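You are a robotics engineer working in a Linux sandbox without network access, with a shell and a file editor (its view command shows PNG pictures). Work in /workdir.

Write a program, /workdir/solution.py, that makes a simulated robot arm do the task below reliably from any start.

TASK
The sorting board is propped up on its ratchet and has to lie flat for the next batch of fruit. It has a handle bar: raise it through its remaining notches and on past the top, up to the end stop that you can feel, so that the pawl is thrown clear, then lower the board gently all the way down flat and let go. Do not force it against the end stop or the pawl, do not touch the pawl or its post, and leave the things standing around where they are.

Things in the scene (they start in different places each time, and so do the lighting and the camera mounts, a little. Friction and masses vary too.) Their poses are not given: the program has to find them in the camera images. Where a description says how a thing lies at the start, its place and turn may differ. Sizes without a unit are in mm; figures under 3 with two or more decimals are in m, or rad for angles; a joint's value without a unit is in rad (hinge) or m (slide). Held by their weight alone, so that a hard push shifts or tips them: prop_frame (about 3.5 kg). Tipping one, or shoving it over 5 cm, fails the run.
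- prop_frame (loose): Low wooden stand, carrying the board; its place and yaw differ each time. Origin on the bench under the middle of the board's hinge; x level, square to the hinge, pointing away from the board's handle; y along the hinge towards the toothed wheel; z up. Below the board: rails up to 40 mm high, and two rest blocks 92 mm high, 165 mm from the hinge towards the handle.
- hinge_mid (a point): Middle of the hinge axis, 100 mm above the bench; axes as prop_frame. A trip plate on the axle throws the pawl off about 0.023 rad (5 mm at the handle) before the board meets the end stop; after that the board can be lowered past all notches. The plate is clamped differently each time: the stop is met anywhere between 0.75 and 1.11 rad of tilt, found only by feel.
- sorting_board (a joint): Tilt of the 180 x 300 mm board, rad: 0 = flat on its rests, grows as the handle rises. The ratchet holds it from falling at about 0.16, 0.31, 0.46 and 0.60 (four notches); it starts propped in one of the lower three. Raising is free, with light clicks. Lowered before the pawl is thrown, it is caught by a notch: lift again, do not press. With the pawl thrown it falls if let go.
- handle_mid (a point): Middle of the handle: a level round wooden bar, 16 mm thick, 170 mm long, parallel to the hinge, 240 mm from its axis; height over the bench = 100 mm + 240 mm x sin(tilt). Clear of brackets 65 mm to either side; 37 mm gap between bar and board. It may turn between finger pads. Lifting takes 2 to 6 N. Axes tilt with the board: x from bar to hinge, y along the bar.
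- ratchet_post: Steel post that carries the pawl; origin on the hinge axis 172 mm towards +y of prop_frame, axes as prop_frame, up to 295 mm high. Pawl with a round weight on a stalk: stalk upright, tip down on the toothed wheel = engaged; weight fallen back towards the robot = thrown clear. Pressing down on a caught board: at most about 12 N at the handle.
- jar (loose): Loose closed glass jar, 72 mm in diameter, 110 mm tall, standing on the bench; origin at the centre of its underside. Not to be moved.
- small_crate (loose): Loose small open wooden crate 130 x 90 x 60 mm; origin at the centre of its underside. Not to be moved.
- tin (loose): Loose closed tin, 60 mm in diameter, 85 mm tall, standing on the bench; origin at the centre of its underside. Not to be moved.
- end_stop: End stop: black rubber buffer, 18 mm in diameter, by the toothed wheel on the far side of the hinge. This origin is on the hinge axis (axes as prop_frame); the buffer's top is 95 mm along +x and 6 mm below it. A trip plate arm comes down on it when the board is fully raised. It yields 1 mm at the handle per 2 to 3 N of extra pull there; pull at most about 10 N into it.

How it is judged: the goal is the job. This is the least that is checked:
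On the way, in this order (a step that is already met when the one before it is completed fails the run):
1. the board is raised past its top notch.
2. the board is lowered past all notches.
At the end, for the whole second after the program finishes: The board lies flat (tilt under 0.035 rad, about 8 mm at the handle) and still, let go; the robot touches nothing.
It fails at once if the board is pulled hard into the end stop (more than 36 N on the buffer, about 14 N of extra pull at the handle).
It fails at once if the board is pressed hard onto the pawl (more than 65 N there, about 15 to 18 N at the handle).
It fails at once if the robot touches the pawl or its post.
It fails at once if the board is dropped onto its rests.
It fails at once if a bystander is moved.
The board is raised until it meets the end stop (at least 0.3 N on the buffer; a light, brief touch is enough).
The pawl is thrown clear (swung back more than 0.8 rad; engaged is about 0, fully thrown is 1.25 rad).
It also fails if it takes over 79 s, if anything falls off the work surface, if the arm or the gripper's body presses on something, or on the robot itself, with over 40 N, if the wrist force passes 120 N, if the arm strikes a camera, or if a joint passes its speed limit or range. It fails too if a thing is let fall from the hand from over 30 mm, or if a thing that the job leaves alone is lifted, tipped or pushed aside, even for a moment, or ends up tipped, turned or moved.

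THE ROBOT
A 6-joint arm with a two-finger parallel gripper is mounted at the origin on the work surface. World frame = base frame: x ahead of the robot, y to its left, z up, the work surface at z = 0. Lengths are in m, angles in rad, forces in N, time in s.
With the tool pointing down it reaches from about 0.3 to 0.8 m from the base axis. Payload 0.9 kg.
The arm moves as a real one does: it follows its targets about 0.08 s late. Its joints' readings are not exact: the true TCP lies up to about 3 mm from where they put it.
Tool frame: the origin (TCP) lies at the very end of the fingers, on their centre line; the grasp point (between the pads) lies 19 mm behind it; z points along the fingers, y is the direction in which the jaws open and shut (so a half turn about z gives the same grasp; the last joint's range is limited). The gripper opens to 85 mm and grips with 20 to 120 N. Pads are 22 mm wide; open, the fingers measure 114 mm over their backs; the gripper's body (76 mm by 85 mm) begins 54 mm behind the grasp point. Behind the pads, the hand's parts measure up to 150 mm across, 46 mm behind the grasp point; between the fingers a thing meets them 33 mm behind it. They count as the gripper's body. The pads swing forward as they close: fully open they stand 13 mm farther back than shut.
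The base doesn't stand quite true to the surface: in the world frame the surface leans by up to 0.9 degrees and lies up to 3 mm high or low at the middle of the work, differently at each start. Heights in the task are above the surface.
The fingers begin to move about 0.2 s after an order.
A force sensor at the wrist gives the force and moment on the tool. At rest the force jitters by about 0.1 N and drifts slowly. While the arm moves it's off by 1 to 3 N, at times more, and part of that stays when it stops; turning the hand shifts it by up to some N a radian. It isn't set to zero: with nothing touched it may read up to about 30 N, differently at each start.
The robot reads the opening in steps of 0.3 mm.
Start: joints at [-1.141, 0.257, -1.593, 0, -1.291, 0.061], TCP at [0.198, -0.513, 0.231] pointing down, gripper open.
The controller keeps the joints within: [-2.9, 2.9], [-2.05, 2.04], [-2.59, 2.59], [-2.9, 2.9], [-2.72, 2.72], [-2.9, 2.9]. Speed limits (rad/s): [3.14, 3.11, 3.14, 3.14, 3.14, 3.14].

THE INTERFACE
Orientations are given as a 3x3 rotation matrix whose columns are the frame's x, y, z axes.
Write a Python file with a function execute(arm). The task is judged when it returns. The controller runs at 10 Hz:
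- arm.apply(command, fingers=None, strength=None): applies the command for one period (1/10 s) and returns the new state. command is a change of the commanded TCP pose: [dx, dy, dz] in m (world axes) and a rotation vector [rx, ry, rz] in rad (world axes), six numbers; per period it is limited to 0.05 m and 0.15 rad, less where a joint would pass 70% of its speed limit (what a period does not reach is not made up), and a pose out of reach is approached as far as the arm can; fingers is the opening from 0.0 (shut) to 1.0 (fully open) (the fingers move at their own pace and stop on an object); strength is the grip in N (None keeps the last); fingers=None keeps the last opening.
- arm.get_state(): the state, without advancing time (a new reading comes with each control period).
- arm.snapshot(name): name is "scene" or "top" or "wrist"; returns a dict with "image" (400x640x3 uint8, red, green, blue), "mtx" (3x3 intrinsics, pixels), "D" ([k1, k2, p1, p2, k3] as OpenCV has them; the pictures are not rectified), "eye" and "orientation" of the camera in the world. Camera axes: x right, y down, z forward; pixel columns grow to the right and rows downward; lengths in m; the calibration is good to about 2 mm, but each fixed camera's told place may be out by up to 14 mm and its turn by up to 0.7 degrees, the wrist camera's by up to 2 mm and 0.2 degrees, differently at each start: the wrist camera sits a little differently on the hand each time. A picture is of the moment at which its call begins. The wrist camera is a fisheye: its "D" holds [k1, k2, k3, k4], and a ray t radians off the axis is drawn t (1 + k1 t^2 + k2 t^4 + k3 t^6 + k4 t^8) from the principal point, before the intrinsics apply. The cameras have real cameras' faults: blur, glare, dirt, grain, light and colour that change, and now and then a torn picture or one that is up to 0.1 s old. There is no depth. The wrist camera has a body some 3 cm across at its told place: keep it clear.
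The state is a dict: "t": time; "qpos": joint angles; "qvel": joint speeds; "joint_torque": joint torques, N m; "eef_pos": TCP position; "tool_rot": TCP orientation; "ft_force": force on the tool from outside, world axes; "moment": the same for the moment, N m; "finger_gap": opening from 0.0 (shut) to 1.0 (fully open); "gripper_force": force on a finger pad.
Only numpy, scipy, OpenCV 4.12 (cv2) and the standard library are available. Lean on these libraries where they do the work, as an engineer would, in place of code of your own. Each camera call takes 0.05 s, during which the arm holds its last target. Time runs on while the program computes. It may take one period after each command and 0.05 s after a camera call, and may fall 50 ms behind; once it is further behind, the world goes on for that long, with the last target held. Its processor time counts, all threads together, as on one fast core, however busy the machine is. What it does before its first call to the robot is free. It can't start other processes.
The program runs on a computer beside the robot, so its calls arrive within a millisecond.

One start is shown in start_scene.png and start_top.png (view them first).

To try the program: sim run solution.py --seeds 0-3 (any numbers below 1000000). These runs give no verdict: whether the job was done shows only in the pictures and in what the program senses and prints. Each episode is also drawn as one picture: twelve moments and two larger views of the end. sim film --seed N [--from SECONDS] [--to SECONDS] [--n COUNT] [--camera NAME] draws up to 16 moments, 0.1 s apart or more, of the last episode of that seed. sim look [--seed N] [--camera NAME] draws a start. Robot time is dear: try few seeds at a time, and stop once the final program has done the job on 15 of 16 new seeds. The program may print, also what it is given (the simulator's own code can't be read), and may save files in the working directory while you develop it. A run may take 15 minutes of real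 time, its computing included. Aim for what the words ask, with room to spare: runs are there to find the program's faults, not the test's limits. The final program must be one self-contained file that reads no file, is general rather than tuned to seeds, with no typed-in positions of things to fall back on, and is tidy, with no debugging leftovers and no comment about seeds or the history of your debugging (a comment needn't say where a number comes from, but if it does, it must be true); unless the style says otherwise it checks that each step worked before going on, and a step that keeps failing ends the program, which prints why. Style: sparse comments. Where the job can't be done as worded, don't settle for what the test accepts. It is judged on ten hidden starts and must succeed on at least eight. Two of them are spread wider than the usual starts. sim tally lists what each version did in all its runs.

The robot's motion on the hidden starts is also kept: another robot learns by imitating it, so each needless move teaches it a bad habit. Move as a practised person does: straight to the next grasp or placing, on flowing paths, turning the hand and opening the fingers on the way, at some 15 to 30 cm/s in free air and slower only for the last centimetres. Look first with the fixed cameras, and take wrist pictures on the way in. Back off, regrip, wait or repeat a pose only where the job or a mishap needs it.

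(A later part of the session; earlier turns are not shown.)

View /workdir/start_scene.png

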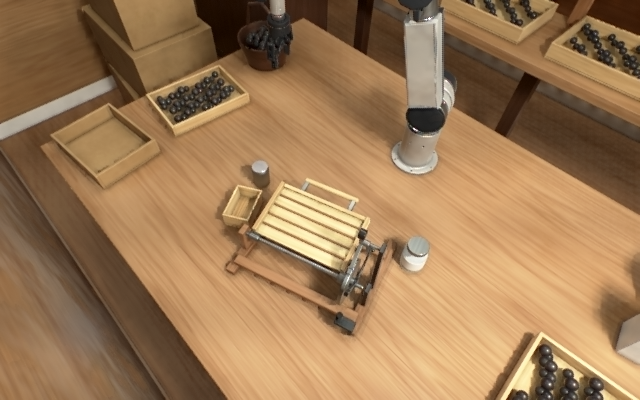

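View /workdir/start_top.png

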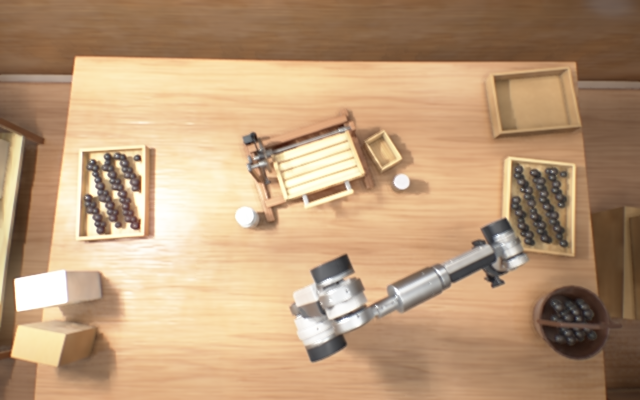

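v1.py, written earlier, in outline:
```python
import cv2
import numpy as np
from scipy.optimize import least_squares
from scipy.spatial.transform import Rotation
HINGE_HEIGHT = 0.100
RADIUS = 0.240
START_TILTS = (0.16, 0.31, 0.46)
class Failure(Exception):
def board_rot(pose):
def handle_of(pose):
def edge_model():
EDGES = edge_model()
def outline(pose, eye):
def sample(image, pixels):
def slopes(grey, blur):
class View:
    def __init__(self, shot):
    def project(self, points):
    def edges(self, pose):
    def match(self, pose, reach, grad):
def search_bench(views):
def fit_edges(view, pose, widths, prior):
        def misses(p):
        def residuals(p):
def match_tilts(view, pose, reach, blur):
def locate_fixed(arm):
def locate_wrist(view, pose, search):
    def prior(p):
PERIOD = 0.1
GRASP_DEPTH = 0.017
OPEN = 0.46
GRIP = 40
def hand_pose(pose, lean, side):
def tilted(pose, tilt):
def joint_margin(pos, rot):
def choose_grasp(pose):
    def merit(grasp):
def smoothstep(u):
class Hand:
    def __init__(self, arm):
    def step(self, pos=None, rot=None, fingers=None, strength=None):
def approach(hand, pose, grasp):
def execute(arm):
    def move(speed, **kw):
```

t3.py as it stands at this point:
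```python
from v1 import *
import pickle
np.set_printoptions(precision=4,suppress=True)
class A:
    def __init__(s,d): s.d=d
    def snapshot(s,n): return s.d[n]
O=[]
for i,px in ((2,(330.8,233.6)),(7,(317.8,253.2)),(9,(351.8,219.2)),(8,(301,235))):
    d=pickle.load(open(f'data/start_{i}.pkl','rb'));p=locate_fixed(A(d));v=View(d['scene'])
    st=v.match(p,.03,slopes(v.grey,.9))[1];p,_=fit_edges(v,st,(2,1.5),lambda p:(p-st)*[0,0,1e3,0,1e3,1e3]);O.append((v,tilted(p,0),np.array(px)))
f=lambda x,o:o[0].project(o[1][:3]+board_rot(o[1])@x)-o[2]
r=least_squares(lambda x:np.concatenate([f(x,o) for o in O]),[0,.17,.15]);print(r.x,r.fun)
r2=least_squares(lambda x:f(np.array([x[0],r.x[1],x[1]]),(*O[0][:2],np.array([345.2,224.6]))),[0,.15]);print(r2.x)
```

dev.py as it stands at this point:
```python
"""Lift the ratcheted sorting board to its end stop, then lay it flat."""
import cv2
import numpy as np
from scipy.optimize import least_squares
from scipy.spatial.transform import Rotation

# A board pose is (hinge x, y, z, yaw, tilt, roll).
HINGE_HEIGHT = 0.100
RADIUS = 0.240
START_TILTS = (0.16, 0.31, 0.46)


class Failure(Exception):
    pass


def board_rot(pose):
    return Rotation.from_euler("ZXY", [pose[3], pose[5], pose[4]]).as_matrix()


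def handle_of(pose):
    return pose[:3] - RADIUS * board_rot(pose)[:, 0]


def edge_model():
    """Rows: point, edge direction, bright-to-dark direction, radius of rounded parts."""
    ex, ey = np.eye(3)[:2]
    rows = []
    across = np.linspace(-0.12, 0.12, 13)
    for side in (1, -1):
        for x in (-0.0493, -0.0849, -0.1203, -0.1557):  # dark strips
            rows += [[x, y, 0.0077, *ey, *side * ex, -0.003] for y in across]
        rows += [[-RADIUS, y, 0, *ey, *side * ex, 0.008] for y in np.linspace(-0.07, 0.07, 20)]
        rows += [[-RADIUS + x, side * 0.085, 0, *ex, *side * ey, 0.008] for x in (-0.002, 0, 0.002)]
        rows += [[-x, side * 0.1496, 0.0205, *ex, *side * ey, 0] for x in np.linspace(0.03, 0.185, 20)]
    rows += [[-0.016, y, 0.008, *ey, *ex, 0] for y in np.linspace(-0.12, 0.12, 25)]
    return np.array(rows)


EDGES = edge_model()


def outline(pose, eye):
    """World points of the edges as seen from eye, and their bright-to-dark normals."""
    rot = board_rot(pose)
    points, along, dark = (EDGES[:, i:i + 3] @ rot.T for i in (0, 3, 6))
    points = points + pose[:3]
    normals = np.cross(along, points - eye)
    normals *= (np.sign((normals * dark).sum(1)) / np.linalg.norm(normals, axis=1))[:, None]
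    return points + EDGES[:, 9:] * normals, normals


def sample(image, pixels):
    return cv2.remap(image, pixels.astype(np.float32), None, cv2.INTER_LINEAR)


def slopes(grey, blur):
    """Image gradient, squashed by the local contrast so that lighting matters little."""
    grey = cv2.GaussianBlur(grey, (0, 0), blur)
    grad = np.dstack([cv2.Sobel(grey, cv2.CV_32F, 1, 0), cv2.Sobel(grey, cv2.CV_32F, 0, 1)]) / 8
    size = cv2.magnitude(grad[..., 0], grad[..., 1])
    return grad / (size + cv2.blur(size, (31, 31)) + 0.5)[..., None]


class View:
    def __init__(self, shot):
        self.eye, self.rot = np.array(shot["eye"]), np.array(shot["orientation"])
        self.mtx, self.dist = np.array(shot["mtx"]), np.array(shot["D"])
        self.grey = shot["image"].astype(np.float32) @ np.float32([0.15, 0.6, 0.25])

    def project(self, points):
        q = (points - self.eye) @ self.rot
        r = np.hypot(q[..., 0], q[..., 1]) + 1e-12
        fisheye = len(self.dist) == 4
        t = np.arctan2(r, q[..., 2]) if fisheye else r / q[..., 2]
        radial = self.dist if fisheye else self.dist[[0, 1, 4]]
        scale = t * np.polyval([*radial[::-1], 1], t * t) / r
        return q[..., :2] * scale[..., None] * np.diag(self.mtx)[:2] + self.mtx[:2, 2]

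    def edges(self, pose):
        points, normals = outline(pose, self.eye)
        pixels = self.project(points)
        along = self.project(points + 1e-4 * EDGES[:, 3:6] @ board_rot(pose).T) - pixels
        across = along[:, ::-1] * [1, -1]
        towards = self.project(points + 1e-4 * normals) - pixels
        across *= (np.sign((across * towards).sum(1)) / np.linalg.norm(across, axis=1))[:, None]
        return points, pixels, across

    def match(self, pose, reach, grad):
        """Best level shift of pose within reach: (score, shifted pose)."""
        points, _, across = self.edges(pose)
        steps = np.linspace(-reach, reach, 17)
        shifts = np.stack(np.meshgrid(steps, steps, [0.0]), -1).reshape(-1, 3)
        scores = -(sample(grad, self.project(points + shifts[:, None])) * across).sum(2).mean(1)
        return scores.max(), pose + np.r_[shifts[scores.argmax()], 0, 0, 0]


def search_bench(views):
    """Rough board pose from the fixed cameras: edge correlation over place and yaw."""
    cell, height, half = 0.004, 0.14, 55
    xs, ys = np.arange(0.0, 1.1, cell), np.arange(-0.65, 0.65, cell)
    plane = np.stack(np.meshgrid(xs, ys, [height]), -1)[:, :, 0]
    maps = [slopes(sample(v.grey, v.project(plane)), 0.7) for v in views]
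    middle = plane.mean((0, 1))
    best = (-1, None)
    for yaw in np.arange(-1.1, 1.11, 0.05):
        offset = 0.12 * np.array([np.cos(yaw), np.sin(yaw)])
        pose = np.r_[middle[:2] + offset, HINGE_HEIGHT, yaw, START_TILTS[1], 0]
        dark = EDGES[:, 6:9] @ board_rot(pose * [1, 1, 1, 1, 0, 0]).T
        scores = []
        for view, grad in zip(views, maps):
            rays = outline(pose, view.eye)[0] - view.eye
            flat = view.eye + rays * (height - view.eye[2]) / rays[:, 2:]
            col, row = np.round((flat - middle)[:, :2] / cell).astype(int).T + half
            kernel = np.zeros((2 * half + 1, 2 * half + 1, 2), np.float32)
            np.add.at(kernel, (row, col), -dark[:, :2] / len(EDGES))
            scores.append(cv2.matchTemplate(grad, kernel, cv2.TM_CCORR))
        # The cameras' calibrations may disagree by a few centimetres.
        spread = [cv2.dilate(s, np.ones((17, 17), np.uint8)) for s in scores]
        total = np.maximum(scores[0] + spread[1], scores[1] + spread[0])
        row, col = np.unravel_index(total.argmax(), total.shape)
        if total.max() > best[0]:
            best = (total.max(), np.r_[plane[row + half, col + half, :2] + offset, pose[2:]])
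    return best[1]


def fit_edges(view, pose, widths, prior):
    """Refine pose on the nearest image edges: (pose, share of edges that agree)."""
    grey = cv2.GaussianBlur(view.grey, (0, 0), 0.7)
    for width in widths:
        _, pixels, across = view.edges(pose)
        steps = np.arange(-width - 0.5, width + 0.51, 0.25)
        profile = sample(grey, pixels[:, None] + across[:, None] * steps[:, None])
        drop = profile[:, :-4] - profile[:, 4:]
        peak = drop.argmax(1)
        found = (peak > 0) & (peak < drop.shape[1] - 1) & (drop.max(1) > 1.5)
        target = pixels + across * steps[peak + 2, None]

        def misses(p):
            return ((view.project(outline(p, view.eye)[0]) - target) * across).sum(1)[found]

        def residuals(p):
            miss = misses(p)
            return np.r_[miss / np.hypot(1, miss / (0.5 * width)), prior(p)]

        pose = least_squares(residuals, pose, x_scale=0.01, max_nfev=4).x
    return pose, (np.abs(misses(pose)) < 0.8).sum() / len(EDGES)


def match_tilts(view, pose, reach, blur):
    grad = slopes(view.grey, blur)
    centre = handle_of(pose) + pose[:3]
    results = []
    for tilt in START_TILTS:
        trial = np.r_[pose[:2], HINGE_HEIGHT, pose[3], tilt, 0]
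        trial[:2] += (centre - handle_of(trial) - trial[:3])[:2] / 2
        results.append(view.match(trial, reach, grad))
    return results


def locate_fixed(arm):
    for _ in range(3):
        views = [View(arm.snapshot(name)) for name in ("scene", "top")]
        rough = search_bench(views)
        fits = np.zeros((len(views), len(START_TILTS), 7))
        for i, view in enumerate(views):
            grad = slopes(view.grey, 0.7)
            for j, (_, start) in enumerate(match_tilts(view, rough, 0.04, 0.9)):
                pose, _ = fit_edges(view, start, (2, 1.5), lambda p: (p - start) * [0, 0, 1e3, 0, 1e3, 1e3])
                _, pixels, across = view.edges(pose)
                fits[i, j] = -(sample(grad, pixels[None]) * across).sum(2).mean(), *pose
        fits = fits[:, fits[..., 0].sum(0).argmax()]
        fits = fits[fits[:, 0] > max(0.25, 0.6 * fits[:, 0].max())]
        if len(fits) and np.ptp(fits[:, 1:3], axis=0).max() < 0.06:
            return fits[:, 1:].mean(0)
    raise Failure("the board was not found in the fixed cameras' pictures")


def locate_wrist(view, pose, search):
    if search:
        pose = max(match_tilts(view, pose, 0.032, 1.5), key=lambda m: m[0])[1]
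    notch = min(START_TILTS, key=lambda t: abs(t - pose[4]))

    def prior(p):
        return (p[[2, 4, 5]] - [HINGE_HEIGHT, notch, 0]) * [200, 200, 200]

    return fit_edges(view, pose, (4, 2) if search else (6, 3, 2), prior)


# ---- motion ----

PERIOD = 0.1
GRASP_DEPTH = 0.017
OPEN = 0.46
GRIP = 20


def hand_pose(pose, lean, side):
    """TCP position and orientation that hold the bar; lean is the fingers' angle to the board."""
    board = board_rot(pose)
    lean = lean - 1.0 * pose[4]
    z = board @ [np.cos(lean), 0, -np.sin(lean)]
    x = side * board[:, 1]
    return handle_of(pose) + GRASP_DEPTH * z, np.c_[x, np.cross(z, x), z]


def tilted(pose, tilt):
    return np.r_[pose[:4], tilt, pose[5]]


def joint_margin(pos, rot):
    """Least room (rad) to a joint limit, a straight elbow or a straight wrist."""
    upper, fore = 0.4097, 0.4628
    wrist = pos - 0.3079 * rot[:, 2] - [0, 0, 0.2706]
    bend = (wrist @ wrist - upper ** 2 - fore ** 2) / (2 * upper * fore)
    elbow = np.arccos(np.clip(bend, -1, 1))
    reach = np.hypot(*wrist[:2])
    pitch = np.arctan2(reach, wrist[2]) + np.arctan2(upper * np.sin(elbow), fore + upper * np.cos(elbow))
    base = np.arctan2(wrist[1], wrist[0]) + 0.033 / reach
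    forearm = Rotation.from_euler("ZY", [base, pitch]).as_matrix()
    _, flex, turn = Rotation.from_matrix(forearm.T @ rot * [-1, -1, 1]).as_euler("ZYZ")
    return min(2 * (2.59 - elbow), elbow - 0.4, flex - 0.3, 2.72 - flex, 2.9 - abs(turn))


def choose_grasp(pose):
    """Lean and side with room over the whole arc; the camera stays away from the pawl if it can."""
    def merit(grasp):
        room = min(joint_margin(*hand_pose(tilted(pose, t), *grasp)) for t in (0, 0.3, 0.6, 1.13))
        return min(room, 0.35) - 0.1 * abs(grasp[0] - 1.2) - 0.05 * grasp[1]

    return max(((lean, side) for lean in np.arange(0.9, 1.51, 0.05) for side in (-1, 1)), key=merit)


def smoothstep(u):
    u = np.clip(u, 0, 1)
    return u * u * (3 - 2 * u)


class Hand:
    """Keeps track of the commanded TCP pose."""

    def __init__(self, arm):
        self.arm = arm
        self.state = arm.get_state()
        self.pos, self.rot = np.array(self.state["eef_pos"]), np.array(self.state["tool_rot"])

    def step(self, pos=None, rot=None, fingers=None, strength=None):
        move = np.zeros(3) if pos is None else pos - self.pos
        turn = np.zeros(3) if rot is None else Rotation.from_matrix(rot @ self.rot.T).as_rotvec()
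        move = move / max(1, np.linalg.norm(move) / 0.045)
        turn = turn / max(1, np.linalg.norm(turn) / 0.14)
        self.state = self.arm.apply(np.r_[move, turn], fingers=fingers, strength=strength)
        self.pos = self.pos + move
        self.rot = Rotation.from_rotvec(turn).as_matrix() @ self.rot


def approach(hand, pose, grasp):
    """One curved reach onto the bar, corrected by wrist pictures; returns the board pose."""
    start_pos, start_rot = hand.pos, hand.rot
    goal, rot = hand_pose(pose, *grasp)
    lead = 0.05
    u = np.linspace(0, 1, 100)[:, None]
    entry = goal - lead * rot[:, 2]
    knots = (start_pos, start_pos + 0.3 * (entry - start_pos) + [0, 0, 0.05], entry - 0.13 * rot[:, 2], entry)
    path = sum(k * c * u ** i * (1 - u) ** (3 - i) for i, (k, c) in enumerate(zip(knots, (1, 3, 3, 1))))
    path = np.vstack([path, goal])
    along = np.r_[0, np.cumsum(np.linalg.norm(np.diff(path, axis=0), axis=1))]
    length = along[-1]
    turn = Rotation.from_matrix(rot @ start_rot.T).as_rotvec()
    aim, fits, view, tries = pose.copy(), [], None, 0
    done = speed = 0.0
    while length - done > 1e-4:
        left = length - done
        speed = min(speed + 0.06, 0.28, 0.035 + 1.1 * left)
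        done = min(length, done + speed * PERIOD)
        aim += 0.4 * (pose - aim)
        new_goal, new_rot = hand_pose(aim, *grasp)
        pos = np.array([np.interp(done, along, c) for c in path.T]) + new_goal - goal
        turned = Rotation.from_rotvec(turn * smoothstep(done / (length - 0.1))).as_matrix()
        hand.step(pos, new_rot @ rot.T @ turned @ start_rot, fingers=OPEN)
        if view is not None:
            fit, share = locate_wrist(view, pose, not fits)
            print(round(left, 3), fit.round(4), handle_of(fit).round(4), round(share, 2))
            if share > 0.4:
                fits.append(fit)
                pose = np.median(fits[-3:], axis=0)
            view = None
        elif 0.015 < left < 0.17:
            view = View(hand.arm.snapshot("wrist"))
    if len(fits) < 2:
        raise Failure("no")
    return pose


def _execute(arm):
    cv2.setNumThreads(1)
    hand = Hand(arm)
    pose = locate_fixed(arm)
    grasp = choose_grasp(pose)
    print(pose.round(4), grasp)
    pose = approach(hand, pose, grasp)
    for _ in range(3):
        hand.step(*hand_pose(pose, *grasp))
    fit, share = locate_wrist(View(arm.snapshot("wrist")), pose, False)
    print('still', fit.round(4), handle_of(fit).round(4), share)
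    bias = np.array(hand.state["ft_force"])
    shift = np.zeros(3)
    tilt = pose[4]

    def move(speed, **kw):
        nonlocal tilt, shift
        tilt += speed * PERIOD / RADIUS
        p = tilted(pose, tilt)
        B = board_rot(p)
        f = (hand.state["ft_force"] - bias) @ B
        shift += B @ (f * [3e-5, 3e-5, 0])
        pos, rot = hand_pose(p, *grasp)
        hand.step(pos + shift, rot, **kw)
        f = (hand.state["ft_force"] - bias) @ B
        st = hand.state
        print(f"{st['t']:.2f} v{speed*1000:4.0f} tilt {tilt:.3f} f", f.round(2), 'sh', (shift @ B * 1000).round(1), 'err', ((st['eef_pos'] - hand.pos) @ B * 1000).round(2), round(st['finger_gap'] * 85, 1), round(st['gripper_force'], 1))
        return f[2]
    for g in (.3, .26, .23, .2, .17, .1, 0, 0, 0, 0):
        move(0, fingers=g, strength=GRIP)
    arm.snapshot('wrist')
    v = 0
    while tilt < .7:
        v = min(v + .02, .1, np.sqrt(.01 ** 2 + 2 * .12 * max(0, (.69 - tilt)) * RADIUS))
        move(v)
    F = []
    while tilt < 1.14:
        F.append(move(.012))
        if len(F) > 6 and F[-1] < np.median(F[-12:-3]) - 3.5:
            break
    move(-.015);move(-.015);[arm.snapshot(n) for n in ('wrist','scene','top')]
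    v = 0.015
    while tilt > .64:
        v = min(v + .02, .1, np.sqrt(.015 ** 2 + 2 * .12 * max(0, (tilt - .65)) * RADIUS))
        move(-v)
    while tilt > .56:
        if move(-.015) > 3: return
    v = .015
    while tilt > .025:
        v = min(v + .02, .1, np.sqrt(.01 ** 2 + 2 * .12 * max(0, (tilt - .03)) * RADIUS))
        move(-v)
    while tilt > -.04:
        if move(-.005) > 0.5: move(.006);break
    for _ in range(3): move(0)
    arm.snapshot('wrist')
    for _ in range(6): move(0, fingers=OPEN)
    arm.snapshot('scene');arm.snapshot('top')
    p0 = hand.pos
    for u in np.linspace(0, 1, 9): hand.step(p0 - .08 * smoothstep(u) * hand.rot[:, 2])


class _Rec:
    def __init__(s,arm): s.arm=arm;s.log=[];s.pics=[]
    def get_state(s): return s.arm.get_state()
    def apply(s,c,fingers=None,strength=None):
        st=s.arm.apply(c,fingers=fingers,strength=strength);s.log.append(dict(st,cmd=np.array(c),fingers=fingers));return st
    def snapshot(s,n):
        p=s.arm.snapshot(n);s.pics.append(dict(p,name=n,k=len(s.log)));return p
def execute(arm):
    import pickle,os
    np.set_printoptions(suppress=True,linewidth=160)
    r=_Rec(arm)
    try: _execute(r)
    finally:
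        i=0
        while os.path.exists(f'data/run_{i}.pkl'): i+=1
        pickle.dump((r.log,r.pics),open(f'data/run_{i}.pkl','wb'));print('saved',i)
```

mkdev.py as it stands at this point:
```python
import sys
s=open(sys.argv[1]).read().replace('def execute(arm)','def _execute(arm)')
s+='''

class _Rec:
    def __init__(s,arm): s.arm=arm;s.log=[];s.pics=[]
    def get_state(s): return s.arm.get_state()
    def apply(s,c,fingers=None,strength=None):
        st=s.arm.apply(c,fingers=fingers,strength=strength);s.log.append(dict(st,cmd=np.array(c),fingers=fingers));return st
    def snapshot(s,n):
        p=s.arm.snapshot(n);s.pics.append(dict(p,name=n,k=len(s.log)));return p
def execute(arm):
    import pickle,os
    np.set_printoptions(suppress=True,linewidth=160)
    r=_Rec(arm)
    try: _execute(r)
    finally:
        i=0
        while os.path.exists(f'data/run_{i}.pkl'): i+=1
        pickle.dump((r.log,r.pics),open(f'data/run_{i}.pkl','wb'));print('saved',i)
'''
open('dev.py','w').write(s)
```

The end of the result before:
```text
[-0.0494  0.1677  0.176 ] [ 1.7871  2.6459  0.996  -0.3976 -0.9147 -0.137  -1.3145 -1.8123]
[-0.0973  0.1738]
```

```bash
cd /workdir; cat > t3.py <<'E'
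from v1 import *
import pickle
np.set_printoptions(precision=4,suppress=True)
class A:
    def __init__(s,d): s.d=d
    def snapshot(s,n): return s.d[n]
O=[];L=[]
for i in range(16):
    d=pickle.load(open(f'data/start_{i}.pkl','rb'));p=locate_fixed(A(d));v=View(d['scene'])
    st=v.match(p,.03,slopes(v.grey,.9))[1];p,_=fit_edges(v,st,(2,1.5),lambda p:(p-st)*[0,0,1e3,0,1e3,1e3]);p=tilted(p,0)
    u=v.project(p[:3]+board_rot(p)@[-.049,.168,.176]).round().astype(int)
    g=cv2.GaussianBlur(v.grey,(0,0),2.2)[u[1]-5:u[1]+6,u[0]-5:u[0]+6];px=u-5+cv2.minMaxLoc(g)[2]
    O.append((v,p,px))
f=lambda x,o:o[0].project(o[1][:3]+board_rot(o[1])@x)-o[2]
r=least_squares(lambda x:np.concatenate([f(x,o) for o in O]),[0,.17,.15],loss='soft_l1');print(r.x,r.fun.round(1))
print(O[2][2])
r2=least_squares(lambda x:f(np.array([x[0],r.x[1],x[1]]),(*O[2][:2],np.array([345.2,224.6]))),[0,.15]);print(r2.x)
E
python3 t3.py
```

```text
[-0.0455  0.1724  0.1845] [ 4.7 -0.1 -0.4  0.3  4.2  0.7 -0.6  0.   0.3 -4.1 -1.7  3.1  4.7  0.1
  1.6 -0.9 -0.1 -2.7  3.8 -3.2  2.2 -1.9 -0.1 -1.1 -3.3  3.5 -1.3  2.6
  1.1  1.3 -4.6  0.9]
[329 236]
[-0.0898  0.1883]
```

```bash
cd /workdir; cat >> t3.py <<'E'
L=[]
for i,(v,p,px) in enumerate(O):
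    print(p)
    u=f(r.x,(v,p,0));c=u.astype(int)-30
    im=cv2.resize(pickle.load(open(f'data/start_{i}.pkl','rb'))['scene']['image'][c[1]:c[1]+70,c[0]:c[0]+60,::-1],None,fx=5,fy=5,interpolation=cv2.INTER_CUBIC)
    cv2.circle(im,((u-c+.5)*5).astype(int).tolist(),4,(255,0,0),-1);cv2.circle(im,((px-c+.5)*5).astype(int).tolist(),4,(0,255,0),-1);L.append(im)
cv2.imwrite('z1.png',np.vstack([np.hstack(L[i:i+4]) for i in range(0,16,4)]))
E
python3 t3.py
```

View /workdir/z1.png

```text
[-0.0455  0.1724  0.1845] [ 4.7 -0.1 -0.4  0.3  4.2  0.7 -0.6  0.   0.3 -4.1 -1.7  3.1  4.7  0.1
  1.6 -0.9 -0.1 -2.7  3.8 -3.2  2.2 -1.9 -0.1 -1.1 -3.3  3.5 -1.3  2.6
  1.1  1.3 -4.6  0.9]
[329 236]
[-0.0898  0.1883]
[ 0.659  -0.0256  0.1004  0.0661  0.     -0.    ]
[ 0.7076 -0.0467  0.0994  0.1791  0.      0.0001]
[ 0.6567  0.0007  0.1003  0.121   0.     -0.0001]
[ 0.717  -0.0972  0.1001  0.1623  0.      0.    ]
[ 0.6215 -0.0262  0.1002 -0.2091  0.     -0.    ]
[ 0.656   0.1539  0.1005  0.3735  0.     -0.0001]
[0.716  0.0371 0.1    0.083  0.     0.    ]
[ 0.5961 -0.014   0.1001 -0.5777  0.      0.0002]
[ 0.6528 -0.0943  0.1003 -0.3094  0.     -0.    ]
[0.6496 0.0571 0.0997 0.637  0.     0.    ]
[ 0.6596  0.0303  0.1001 -0.1904  0.      0.    ]
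[ 0.6755 -0.0614  0.1    -0.2171  0.      0.    ]
[0.6373 0.149  0.0993 0.101  0.     0.0001]
[ 0.6668  0.151   0.1004  0.3844  0.     -0.    ]
[ 0.7054  0.0832  0.0999  0.3679  0.     -0.    ]
[ 0.6735  0.154   0.0994 -0.0825  0.      0.    ]
```

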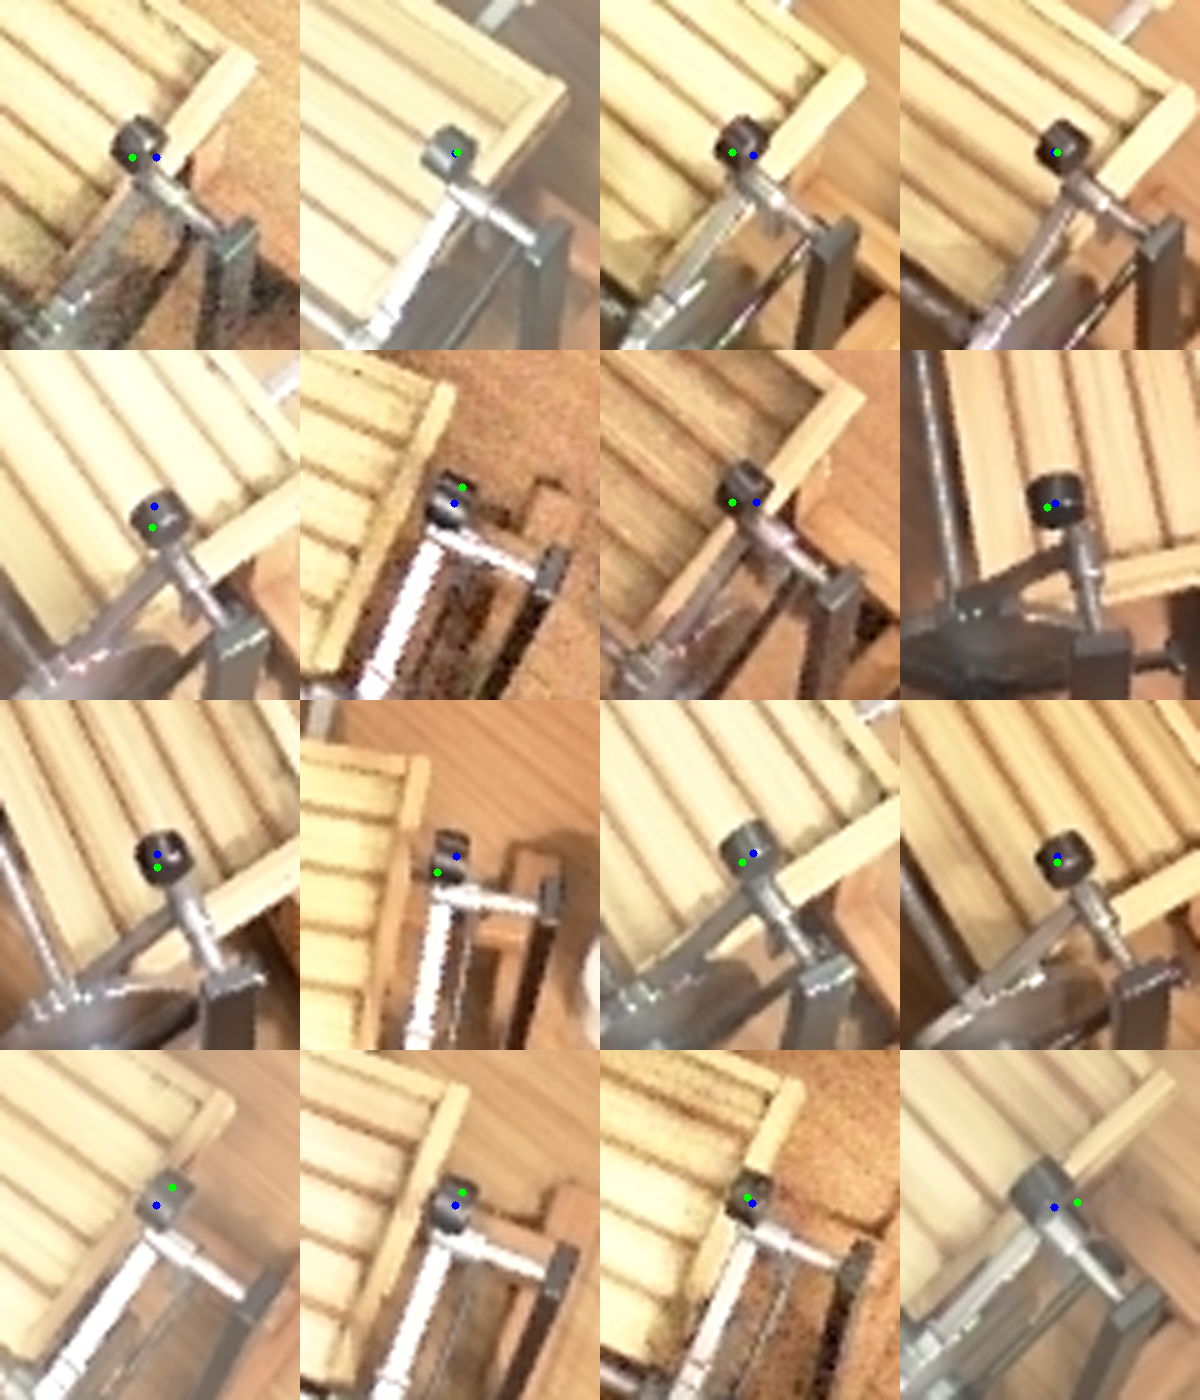

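```bash
cd /workdir; cat > solution.py <<'E'
"""Raise the ratcheted sorting board to its end stop, then lay it flat."""
import cv2
import numpy as np
from scipy.optimize import least_squares
from scipy.spatial.transform import Rotation

# A board pose is (hinge x, y, z, yaw, tilt, roll).
HINGE_HEIGHT = 0.100
RADIUS = 0.240
START_TILTS = (0.16, 0.31, 0.46)
TOP_NOTCH = 0.60
STOP_RANGE = (0.75, 1.11)
WEIGHT_UPRIGHT = (-0.047, 0.170, 0.183)  # pawl weight from the hinge, in the stand's axes
WEIGHT_THROWN = (-0.095, 0.170, 0.180)

PERIOD = 0.1
GRASP_DEPTH = 0.017
OPEN = 0.46  # leaves room for a finger between bar and board
GRIP = 40
ATTEMPTS = 3


class Failure(Exception):
    pass


def board_rot(pose):
    return Rotation.from_euler("ZXY", [pose[3], pose[5], pose[4]]).as_matrix()


def handle_of(pose):
    return pose[:3] - RADIUS * board_rot(pose)[:, 0]


def tilted(pose, tilt):
    return np.r_[pose[:4], tilt, pose[5]]


# Seeing


def edge_model():
    """Rows: point, edge direction, bright-to-dark direction, radius of rounded parts."""
    ex, ey = np.eye(3)[:2]
    rows = [[-0.016, y, 0.008, *ey, *ex, 0] for y in np.linspace(-0.12, 0.12, 25)]
    for side in (1, -1):
        for x in (-0.0493, -0.0849, -0.1203, -0.1557):  # dark strips
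            rows += [[x, y, 0.0077, *ey, *side * ex, -0.003] for y in np.linspace(-0.12, 0.12, 13)]
        rows += [[-RADIUS, y, 0, *ey, *side * ex, 0.008] for y in np.linspace(-0.07, 0.07, 20)]
        rows += [[-RADIUS + x, side * 0.085, 0, *ex, *side * ey, 0.008] for x in (-0.002, 0, 0.002)]
        rows += [[-x, side * 0.1496, 0.0205, *ex, *side * ey, 0] for x in np.linspace(0.03, 0.185, 20)]
    return np.array(rows)


EDGES = edge_model()


def outline(pose, eye):
    """World points of the edges as seen from eye, and their bright-to-dark normals."""
    rot = board_rot(pose)
    points, along, dark = (EDGES[:, i:i + 3] @ rot.T for i in (0, 3, 6))
    points = points + pose[:3]
    normals = np.cross(along, points - eye)
    normals *= (np.sign((normals * dark).sum(1)) / np.linalg.norm(normals, axis=1))[:, None]
    return points + EDGES[:, 9:] * normals, normals


def sample(image, pixels):
    return cv2.remap(image, pixels.astype(np.float32), None, cv2.INTER_LINEAR)


def slopes(grey, blur):
    """Image gradient, squashed by the local contrast so that lighting matters little."""
    grey = cv2.GaussianBlur(grey, (0, 0), blur)
    gx, gy = cv2.Sobel(grey, cv2.CV_32F, 1, 0), cv2.Sobel(grey, cv2.CV_32F, 0, 1)
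    size = cv2.magnitude(gx, gy)
    scale = size + cv2.blur(size, (31, 31)) + 4
    return cv2.merge([gx / scale, gy / scale])


class View:
    def __init__(self, shot):
        self.eye, self.rot = np.array(shot["eye"]), np.array(shot["orientation"])
        self.mtx, self.dist = np.array(shot["mtx"]), np.array(shot["D"])
        self.image = shot["image"].astype(np.float32)
        self.grey = cv2.transform(self.image, np.float32([[0.15, 0.6, 0.25]]))

    def project(self, points):
        q = (points - self.eye) @ self.rot
        r = np.hypot(q[..., 0], q[..., 1]) + 1e-12
        fisheye = len(self.dist) == 4
        t = np.arctan2(r, q[..., 2]) if fisheye else r / q[..., 2]
        radial = self.dist if fisheye else self.dist[[0, 1, 4]]
        scale = t * np.polyval([*radial[::-1], 1], t * t) / r
        return q[..., :2] * scale[..., None] * np.diag(self.mtx)[:2] + self.mtx[:2, 2]

    def edges(self, pose):
        """The outline's world points, pixels and bright-to-dark directions in the picture."""
        points, normals = outline(pose, self.eye)
        pixels = self.project(points)
        along = self.project(points + 1e-4 * EDGES[:, 3:6] @ board_rot(pose).T) - pixels
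        across = along[:, ::-1] * [1, -1]
        towards = self.project(points + 1e-4 * normals) - pixels
        across *= (np.sign((across * towards).sum(1)) / np.linalg.norm(across, axis=1))[:, None]
        return points, pixels, across


def search_bench(views):
    """Rough board pose from the fixed cameras: edge correlation over place and yaw."""
    cell, height, half = 0.004, 0.14, 55
    plane = np.dstack(np.meshgrid(np.arange(0, 1.1, cell), np.arange(-0.65, 0.65, cell), [height]))
    maps = [slopes(sample(view.grey, view.project(plane)), 0.7) for view in views]
    middle = plane.mean((0, 1))
    candidates = []
    for yaw in np.arange(-1.1, 1.11, 0.05):
        offset = 0.12 * np.array([np.cos(yaw), np.sin(yaw)])
        pose = np.r_[middle[:2] + offset, HINGE_HEIGHT, yaw, START_TILTS[1], 0]
        dark = EDGES[:, 6:9] @ board_rot(tilted(pose, 0)).T
        scores = []
        for view, grad in zip(views, maps):
            rays = outline(pose, view.eye)[0] - view.eye
            flat = view.eye + rays * (height - view.eye[2]) / rays[:, 2:]
            col, row = np.round((flat - middle)[:, :2] / cell).astype(int).T + half
            kernel = np.zeros((2 * half + 1, 2 * half + 1, 2), np.float32)
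            np.add.at(kernel, (row, col), -dark[:, :2])
            scores.append(cv2.matchTemplate(grad, kernel, cv2.TM_CCORR))
        # The two calibrations may disagree by a few centimetres.
        spread = [cv2.dilate(score, np.ones((17, 17), np.uint8)) for score in scores]
        _, score, _, (col, row) = cv2.minMaxLoc(np.maximum(scores[0] + spread[1], scores[1] + spread[0]))
        candidates.append((score, np.r_[plane[row + half, col + half, :2] + offset, pose[2:]]))
    return max(candidates, key=lambda c: c[0])[1]


def search_near(view, grad, pose, reach):
    """For each start tilt, the best level shift of pose within reach: (score, pose)."""
    steps = np.linspace(-reach, reach, 17)
    shifts = np.stack(np.meshgrid(steps, steps, [0.0]), -1).reshape(-1, 3)
    results = []
    for tilt in START_TILTS:
        trial = np.r_[pose[:2], HINGE_HEIGHT, pose[3], tilt, 0]
        trial[:2] += (handle_of(pose) - handle_of(trial))[:2] / 2
        points, _, across = view.edges(trial)
        scores = -(sample(grad, view.project(points + shifts[:, None])) * across).sum(2).mean(1)
        trial[:3] += shifts[scores.argmax()]
        results.append((scores.max(), trial))
    return results


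def fit_edges(view, pose, widths, expected, trust):
    """Refine pose on the nearest image edges: (pose, share of the edges that agree)."""
    grey = cv2.GaussianBlur(view.grey, (0, 0), 0.7)
    for width in widths:
        _, pixels, across = view.edges(pose)
        steps = np.arange(-width - 0.5, width + 0.51, 0.25)
        profile = sample(grey, pixels[:, None] + across[:, None] * steps[:, None])
        drop = profile[:, :-4] - profile[:, 4:]
        peak = drop.argmax(1)
        found = (peak > 0) & (peak < drop.shape[1] - 1) & (drop.max(1) > 1.5)
        target = pixels + across * steps[peak + 2, None]

        def misses(p):
            return ((view.project(outline(p, view.eye)[0]) - target) * across).sum(1)[found]

        def residuals(p):
            miss = misses(p)
            return np.r_[miss / np.hypot(1, 2 * miss / width), (p - expected) * trust]

        pose = least_squares(residuals, pose, x_scale=0.01, max_nfev=4).x
    return pose, (np.abs(misses(pose)) < 0.8).sum() / len(EDGES)


def locate_fixed(arm):
    """The board's pose, the scene view, and the pose as that view alone has it."""
    for _ in range(ATTEMPTS):
        views = [View(arm.snapshot(name)) for name in ("scene", "top")]
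        rough = search_bench(views)
        scores = np.zeros((len(views), len(START_TILTS)))
        poses = np.zeros(scores.shape + (6,))
        for i, view in enumerate(views):
            grad = slopes(view.grey, 0.8)
            for j, (_, start) in enumerate(search_near(view, grad, rough, 0.04)):
                poses[i, j], _ = fit_edges(view, start, (2, 1.5), start, [0, 0, 1e3, 0, 1e3, 1e3])
                _, pixels, across = view.edges(poses[i, j])
                scores[i, j] = -(sample(grad, pixels[None]) * across).sum(2).mean()
        notch = scores.sum(0).argmax()
        scores, poses = scores[:, notch], poses[:, notch]
        good = poses[scores > max(0.25, 0.6 * scores.max())]
        if len(good) and np.ptp(good[:, :2], axis=0).max() < 0.06:
            return good.mean(0), views[0], poses[0]
    raise Failure("the board was not found in the fixed cameras' pictures")


def locate_wrist(view, pose, search):
    """The propped board's pose from a wrist picture, or None."""
    if search:
        pose = max(search_near(view, slopes(view.grey, 1.5), pose, 0.032), key=lambda m: m[0])[1]
    notch = min(START_TILTS, key=lambda tilt: abs(tilt - pose[4]))
    expected = [0, 0, HINGE_HEIGHT, 0, notch, 0]
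    pose, share = fit_edges(view, pose, (5, 3, 2), expected, [0, 0, 200, 0, 200, 200])
    return pose if share > 0.45 else None


def pawl_seen_thrown(before, after, pose):
    """Whether the pawl's dark weight has left its upright place and shows at the thrown one."""
    stand = board_rot(tilted(pose, 0))
    upright, thrown = before.project(pose[:3] + np.array([WEIGHT_UPRIGHT, WEIGHT_THROWN]) @ stand.T)
    window = np.dstack(np.meshgrid(np.arange(-4, 5), np.arange(-4, 5)))
    old, new = (cv2.GaussianBlur(view.image[..., 0], (0, 0), 2) + 1 for view in (before, after))
    new *= np.median(old / new)
    col, row = cv2.minMaxLoc(sample(old, upright + window))[2]
    spots = np.array([[upright, thrown]]) + window[row, col]
    was, now = sample(old, spots)[0], sample(new, spots)[0]
    return now[0] > 1.2 * was[0] and now[1] < 0.85 * min(was[1], now[0])


# Moving


def hand_pose(pose, lean, side):
    """TCP position and orientation that hold the bar; lean is the fingers' angle to the board."""
    board = board_rot(pose)
    z = board @ [np.cos(lean), 0, -np.sin(lean)]
    x = side * board[:, 1]
    return handle_of(pose) + GRASP_DEPTH * z, np.c_[x, np.cross(z, x), z]


def joint_margin(pos, rot):
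    """Least room to a joint limit, a straight elbow or a straight wrist (approximate, rad)."""
    shoulder, upper, fore, hand, sideways = 0.2706, 0.4097, 0.4628, 0.3079, 0.033
    wrist = pos - hand * rot[:, 2] - [0, 0, shoulder]
    elbow = np.arccos(np.clip((wrist @ wrist - upper ** 2 - fore ** 2) / (2 * upper * fore), -1, 1))
    reach = np.hypot(*wrist[:2])
    pitch = np.arctan2(reach, wrist[2]) + np.arctan2(upper * np.sin(elbow), fore + upper * np.cos(elbow))
    base = np.arctan2(wrist[1], wrist[0]) + sideways / reach
    forearm = Rotation.from_euler("ZY", [base, pitch]).as_matrix()
    _, flex, turn = Rotation.from_matrix(forearm.T @ rot * [-1, -1, 1]).as_euler("ZYZ")
    return min(2 * (2.59 - elbow), elbow - 0.4, flex - 0.3, 2.72 - flex, 2.9 - abs(turn))


def choose_grasp(pose):
    """Lean and side with room over the whole arc; the camera stays away from the pawl if it can."""
    def merit(grasp):
        tilts = (0, 0.3, 0.6, STOP_RANGE[1] + 0.02)
        room = min(joint_margin(*hand_pose(tilted(pose, tilt), *grasp)) for tilt in tilts)
        return min(room, 0.35) - 0.1 * abs(grasp[0] - 1.2) - 0.05 * grasp[1]

    return max(((lean, side) for lean in np.arange(0.9, 1.51, 0.05) for side in (-1, 1)), key=merit)


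def smoothstep(u):
    u = np.clip(u, 0, 1)
    return u * u * (3 - 2 * u)


class Hand:
    """Keeps track of the commanded TCP pose and of the force sensor's zero."""

    def __init__(self, arm):
        self.arm = arm
        self.state = arm.get_state()
        self.pos, self.rot = np.array(self.state["eef_pos"]), np.array(self.state["tool_rot"])
        self.zero = np.array(self.state["ft_force"])

    @property
    def force(self):
        return self.state["ft_force"] - self.zero

    @property
    def gap(self):
        return 0.085 * self.state["finger_gap"]

    def step(self, pos, rot, fingers=None):
        move = pos - self.pos
        turn = Rotation.from_matrix(rot @ self.rot.T).as_rotvec()
        move /= max(1, np.linalg.norm(move) / 0.045)
        turn /= max(1, np.linalg.norm(turn) / 0.14)
        self.state = self.arm.apply(np.r_[move, turn], fingers=fingers, strength=GRIP)
        self.pos = self.pos + move
        self.rot = Rotation.from_rotvec(turn).as_matrix() @ self.rot

    def withdraw(self):
        for _ in range(10):
            if self.gap > 0.024:
                break
            self.step(self.pos, self.rot, OPEN)
        else:
            raise Failure("the fingers do not open")
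        start = self.pos
        for u in np.linspace(0, 1, 9)[1:]:
            self.step(start - 0.09 * smoothstep(u) * self.rot[:, 2], self.rot, OPEN)


def reach_path(start, goal, axis):
    """A curve that ends in a straight run along axis: its points and their distances to go."""
    entry = goal - 0.05 * axis
    span = np.linalg.norm(entry - start)
    knots = (start, start + 0.3 * (entry - start) + [0, 0, 0.09 * span], entry - 0.24 * span * axis, entry)
    u = np.linspace(0, 1, 100)[:, None]
    curve = sum(c * knot * u ** i * (1 - u) ** (3 - i) for i, (knot, c) in enumerate(zip(knots, (1, 3, 3, 1))))
    path = np.vstack([curve, goal])[::-1]
    return path, np.r_[0, np.cumsum(np.linalg.norm(np.diff(path, axis=0), axis=1))]


def reach_bar(hand, pose, grasp):
    """One reach onto the bar, corrected by wrist pictures: (board pose, whether it arrived)."""
    start_rot = hand.rot
    goal, rot = hand_pose(pose, *grasp)
    path, to_go = reach_path(hand.pos, goal, rot[:, 2])
    turn = Rotation.from_matrix(rot @ start_rot.T).as_rotvec()
    length = left = to_go[-1]
    turning = max(length - 0.1, length / 3)
    cruise = min(0.28, 0.9 * turning / max(np.linalg.norm(turn), 1e-3))
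    aim, fits, shot, speed, waited = pose.copy(), [], None, 0.0, 0
    while left > 0:
        speed = min(speed + 0.06, cruise, 0.035 + 1.2 * left)
        if left < 0.06 and len(fits) < 2:
            speed, waited = 0.0, waited + 1
            if waited > 15:
                raise Failure("the board was not found in the wrist camera's pictures")
        left = max(0.0, left - speed * PERIOD)
        aim += 0.4 * (pose - aim)
        new_goal, new_rot = hand_pose(aim, *grasp)
        pos = np.array([np.interp(left, to_go, column) for column in path.T]) + new_goal - goal
        turned = Rotation.from_rotvec(turn * smoothstep((length - left) / turning)).as_matrix()
        hand.step(pos, new_rot @ rot.T @ turned @ start_rot, OPEN if left > 0.008 else 0.28)
        if left < 0.04 and np.linalg.norm(hand.force) > 7:
            return pose, False
        hand.zero += 0.3 * hand.force
        if shot is not None:
            fit = locate_wrist(View(shot), pose, search=len(fits) < 2)
            if fit is not None:
                fits.append(fit)
                pose = np.median(fits[-5:], axis=0)  # outvotes stale or torn pictures
            shot = None
        elif 0.025 < left < 0.19:
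            shot = hand.arm.snapshot("wrist")
    return pose, True


class Swing:
    """Carries the bar along its arc; the hand turns with the board so the bar does not roll."""

    def __init__(self, hand, pose, grasp):
        self.hand, self.pose, self.grasp = hand, pose, grasp
        self.tilt, self.speed = pose[4], 0.0
        self.give = np.zeros(3)

    @property
    def force(self):
        """Force on the hand: towards the hinge, along the bar, up along the arc."""
        return self.hand.force @ board_rot(tilted(self.pose, self.tilt))

    @property
    def holding(self):
        return 0.011 < self.hand.gap < 0.018 and self.hand.state["gripper_force"] > 10

    def step(self, speed, fingers=None):
        self.give = np.clip(self.give + self.force * [4e-5, 1.5e-5, 0], -0.012, 0.012)
        self.speed = speed
        self.tilt += speed * PERIOD / RADIUS
        pose = tilted(self.pose, self.tilt)
        pos, rot = hand_pose(pose, *self.grasp)
        self.hand.step(pos + board_rot(pose) @ self.give, rot, fingers)

    def close(self):
        for fingers in (0.22, 0.18, 0, 0, 0, 0, 0, 0, 0, 0):
            self.step(0, fingers)
            if self.holding:
                return True
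        return False

    def resistance(self, direction):
        if not self.holding:
            raise Failure("the bar slipped out of the fingers")
        return -direction * self.force[2]

    def travel(self, tilt, end_speed):
        """Swing briskly to tilt; True if something blocked the way."""
        direction = np.sign(tilt - self.tilt)
        while (left := direction * (tilt - self.tilt) * RADIUS) > 1e-4:
            braking = np.sqrt(end_speed ** 2 + 0.4 * left) - 0.02
            speed = min(max(0, direction * self.speed) + 0.025, 0.15, max(braking, end_speed))
            self.step(direction * speed)
            if self.resistance(direction) > (14 if direction > 0 else 8):
                return True
        return False

    def feel(self, tilt, speed):
        """Creep towards tilt; True at the first rise in resistance."""
        direction = np.sign(tilt - self.tilt)
        history = [self.resistance(direction)]
        while direction * (tilt - self.tilt) > 0:
            self.step(direction * speed)
            history.append(self.resistance(direction))
            if history[-1] > np.median(history[-14:-4] or history[:1]) + 3:
                return True
        return False


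def take_bar(hand, pose):
    grasp = choose_grasp(pose)
    for _ in range(ATTEMPTS):
        pose, arrived = reach_bar(hand, pose, grasp)
        swing = Swing(hand, pose, grasp)
        if arrived and swing.close():
            return swing
        print("missed the bar")
        hand.withdraw()
    raise Failure("the bar could not be grasped")


def raise_to_stop(swing):
    search_from = STOP_RANGE[0] - 0.045
    if swing.tilt < search_from and swing.travel(search_from, 0.012):
        raise Failure("the board jammed on the way up")
    if not swing.feel(STOP_RANGE[1] + 0.05, 0.012):
        raise Failure("no end stop was felt")
    swing.step(-0.015)
    print(f"end stop felt at {swing.tilt:.2f} rad")


def lower_to_rests(swing, pawl_clear):
    """True once the board lies on its rests, False if a notch caught it."""
    caught = False
    if not pawl_clear:
        print("pawl not seen thrown: feeling past the top notch")
        caught = swing.travel(TOP_NOTCH + 0.035, 0.004) or swing.feel(TOP_NOTCH - 0.02, 0.004)
    if not (caught or swing.travel(0.03, 0.007) or swing.feel(-0.05, 0.007)):
        raise Failure("the rests were not felt")
    return swing.tilt < 0.06


def let_go(swing):
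    for _ in range(2):
        swing.step(np.clip(0.0005 * swing.force[2], 0, 0.01), OPEN)
    swing.hand.withdraw()


def check_flat(arm, pose):
    flat = tilted(pose, 0)
    for _ in range(ATTEMPTS):
        seen, share = fit_edges(View(arm.snapshot("wrist")), flat, (8, 4, 2), flat, [0, 0, 300, 0, 0, 200])
        if share > 0.35 and abs(seen[4]) < 0.035:
            print(f"the board lies flat ({seen[4]:.3f} rad)")
            return
    raise Failure("the board was put down but is not seen to lie flat")


def lay_board_flat(arm):
    hand = Hand(arm)
    pose, scene, scene_pose = locate_fixed(arm)
    swing = take_bar(hand, pose)
    for _ in range(ATTEMPTS):
        raise_to_stop(swing)
        if lower_to_rests(swing, pawl_seen_thrown(scene, View(arm.snapshot("scene")), scene_pose)):
            let_go(swing)
            check_flat(arm, swing.pose)
            return
        print(f"caught by a notch at {swing.tilt:.2f} rad")
    let_go(swing)
    raise Failure("the pawl keeps catching the board")


def execute(arm):
    cv2.setNumThreads(1)
    try:
        lay_board_flat(arm)
    except Failure as reason:
        print("giving up:", reason)
E
cat > mkdev.py <<'E'
import sys
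s=open(sys.argv[1]).read().replace('def execute(arm)','def _execute(arm)')
s+='''

class _Rec:
    def __init__(s,arm): s.arm=arm;s.log=[];s.pics=[]
    def get_state(s): return s.arm.get_state()
    def apply(s,c,fingers=None,strength=None):
        st=s.arm.apply(c,fingers=fingers,strength=strength);s.log.append(dict(st,cmd=np.array(c),fingers=fingers));return st
    def snapshot(s,n):
        p=s.arm.snapshot(n);s.pics.append(dict(p,name=n,k=len(s.log)));return p
_S=[];_F=[];_G=[]
_st=Swing.step
def _step(s,v,fingers=None):
    _st(s,v,fingers);_S.append([s.hand.state['t'],v*1e3,s.tilt,*s.force,*s.give[:2]*1e3,s.hand.gap*1e3,((s.hand.state['eef_pos']-s.hand.pos)@board_rot(tilted(s.pose,s.tilt)))[2]*1e3]);_G[:]=[s.grasp,s.pose]
Swing.step=_step
_fe=fit_edges
def fit_edges(v,*a):
    r=_fe(v,*a)
    if len(v.dist)==4: _F.append([*r[0],r[1]])
    return r
def execute(arm):
    import pickle,os
    np.set_printoptions(suppress=True,linewidth=160,precision=3)
    r=_Rec(arm)
    try: _execute(r)
    finally:
        r.snapshot('scene')
        i=0
        while os.path.exists(f'data/run_{i}.pkl'): i+=1
        S=np.array(_S);F=np.array(_F);Q=np.array([s['qpos'] for s in r.log])
        pickle.dump((r.log,r.pics,S,F),open(f'data/run_{i}.pkl','wb'));print('saved',i,'grasp',np.array(_G[0]),_G[1],'shares',F[:,6].round(2))
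        k=S[:,2].argmax();up=S[:k+1][np.isclose(S[:k+1,1],12)][:,5];b=np.median(up[-14:-4])
        print('stop extra %.1f base %.1f sd %.2f | radial %.1f %.1f axial %.1f | land %.1f at %.3f | give'%(b-S[k-2:k+3,5].min(),b,up[:-4].std(),S[:,3].min(),S[:,3].max(),abs(S[:,4]).max(),S[k:,5].max(),S[k:,2].min()),abs(S[:,6:8]).max(0).round(1),'moved mm',((F[-1,:3]-_G[1][:3])*1e3).round(1),'yaw %.3f'%(F[-1,3]-_G[1][3]))
        print('q',Q.min(0).round(2),Q.max(0).round(2))
'''+(open(sys.argv[2]).read() if len(sys.argv)>2 else '')
open('dev.py','w').write(s)
E
python3 mkdev.py solution.py; sim run dev.py --seeds 6-9
```

```text
seed 6: ran (15.67 s, 0.52 s of it while the program computed)
  peaks (forces smoothed over 0.04 s; joint_speed as a share of its limit): {'wrist_N': 24.03, 'joint_speed': 0.33}
  printed:
    end stop felt at 0.88 rad
    the board lies flat (0.024 rad)
    saved 4 grasp [ 1.15 -1.  ] [0.706 0.023 0.098 0.053 0.461 0.   ] shares [0.46 0.47 0.46 0.47 0.49 0.5  0.74]
    stop extra 4.6 base -2.4 sd 0.29 | radial -12.7 9.3 axial 5.4 | land 20.4 at 0.000 | give [1.8 1.5] moved mm [-1.5  0.1 -1.7] yaw 0.000
    q [-1.14 -0.23 -2.31 -0.06 -1.9   0.06] [ 0.12  0.59 -1.12  0.01 -0.4   1.68]
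seed 7: ran (20.96 s, 0.46 s of it while the program computed)
  peaks (forces smoothed over 0.04 s; joint_speed as a share of its limit): {'wrist_N': 12.38, 'joint_speed': 0.4}
  printed:
    end stop felt at 1.11 rad
    the board lies flat (0.013 rad)
    saved 5 grasp [ 1.5 -1. ] [ 0.608 -0.025  0.097 -0.591  0.164  0.003] shares [0.43 0.52 0.58 0.6  0.59 0.66]
    stop extra 4.2 base -2.3 sd 0.26 | radial -10.7 7.4 axial 4.7 | land 7.5 at 0.005 | give [3.6 1. ] moved mm [ 0.3 -0.2 -0. ] yaw 0.003
    q [-1.14 -0.2  -2.14 -0.07 -2.3   0.06] [ 0.38  0.76 -0.98  0.57 -0.86  2.58]
seed 8: stopped at 5.24 s: the program stopped with an error, or used up its computing time (5.24 s, 0.49 s of it while the program computed)
  peaks (forces smoothed over 0.04 s; joint_speed as a share of its limit): {'wrist_N': 1.98, 'joint_speed': 0.35}
  printed:
    Traceback (most recent call last):
      File "/workdir/dev.py", line 499, in execute
        pickle.dump((r.log,r.pics,S,F),open(f'data/run_{i}.pkl','wb'));print('saved',i,'grasp',np.array(_G[0]),_G[1],'shares',F[:,6].round(2))
                                                                                                        ~~^^^
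    IndexError: list index out of range
    giving up: the board was not found in the wrist camera's pictures
seed 9: stopped at 7.13 s: the program stopped with an error, or used up its computing time (7.13 s, 0.48 s of it while the program computed)
  peaks (forces smoothed over 0.04 s; joint_speed as a share of its limit): {'wrist_N': 17.74, 'joint_speed': 0.2}
  printed:
    Traceback (most recent call last):
      File "/workdir/dev.py", line 499, in execute
        pickle.dump((r.log,r.pics,S,F),open(f'data/run_{i}.pkl','wb'));print('saved',i,'grasp',np.array(_G[0]),_G[1],'shares',F[:,6].round(2))
                                                                                                        ~~^^^
    IndexError: list index out of range
    missed the bar
    giving up: the board was not found in the wrist camera's pictures
seed 6 drawn, picture: /workdir/pics/film_23_6.png
seed 7 drawn, picture: /workdir/pics/film_23_7.png
seed 8 drawn, picture: /workdir/pics/film_23_8.png
seed 9 drawn, picture: /workdir/pics/film_23_9.png
4 run
```

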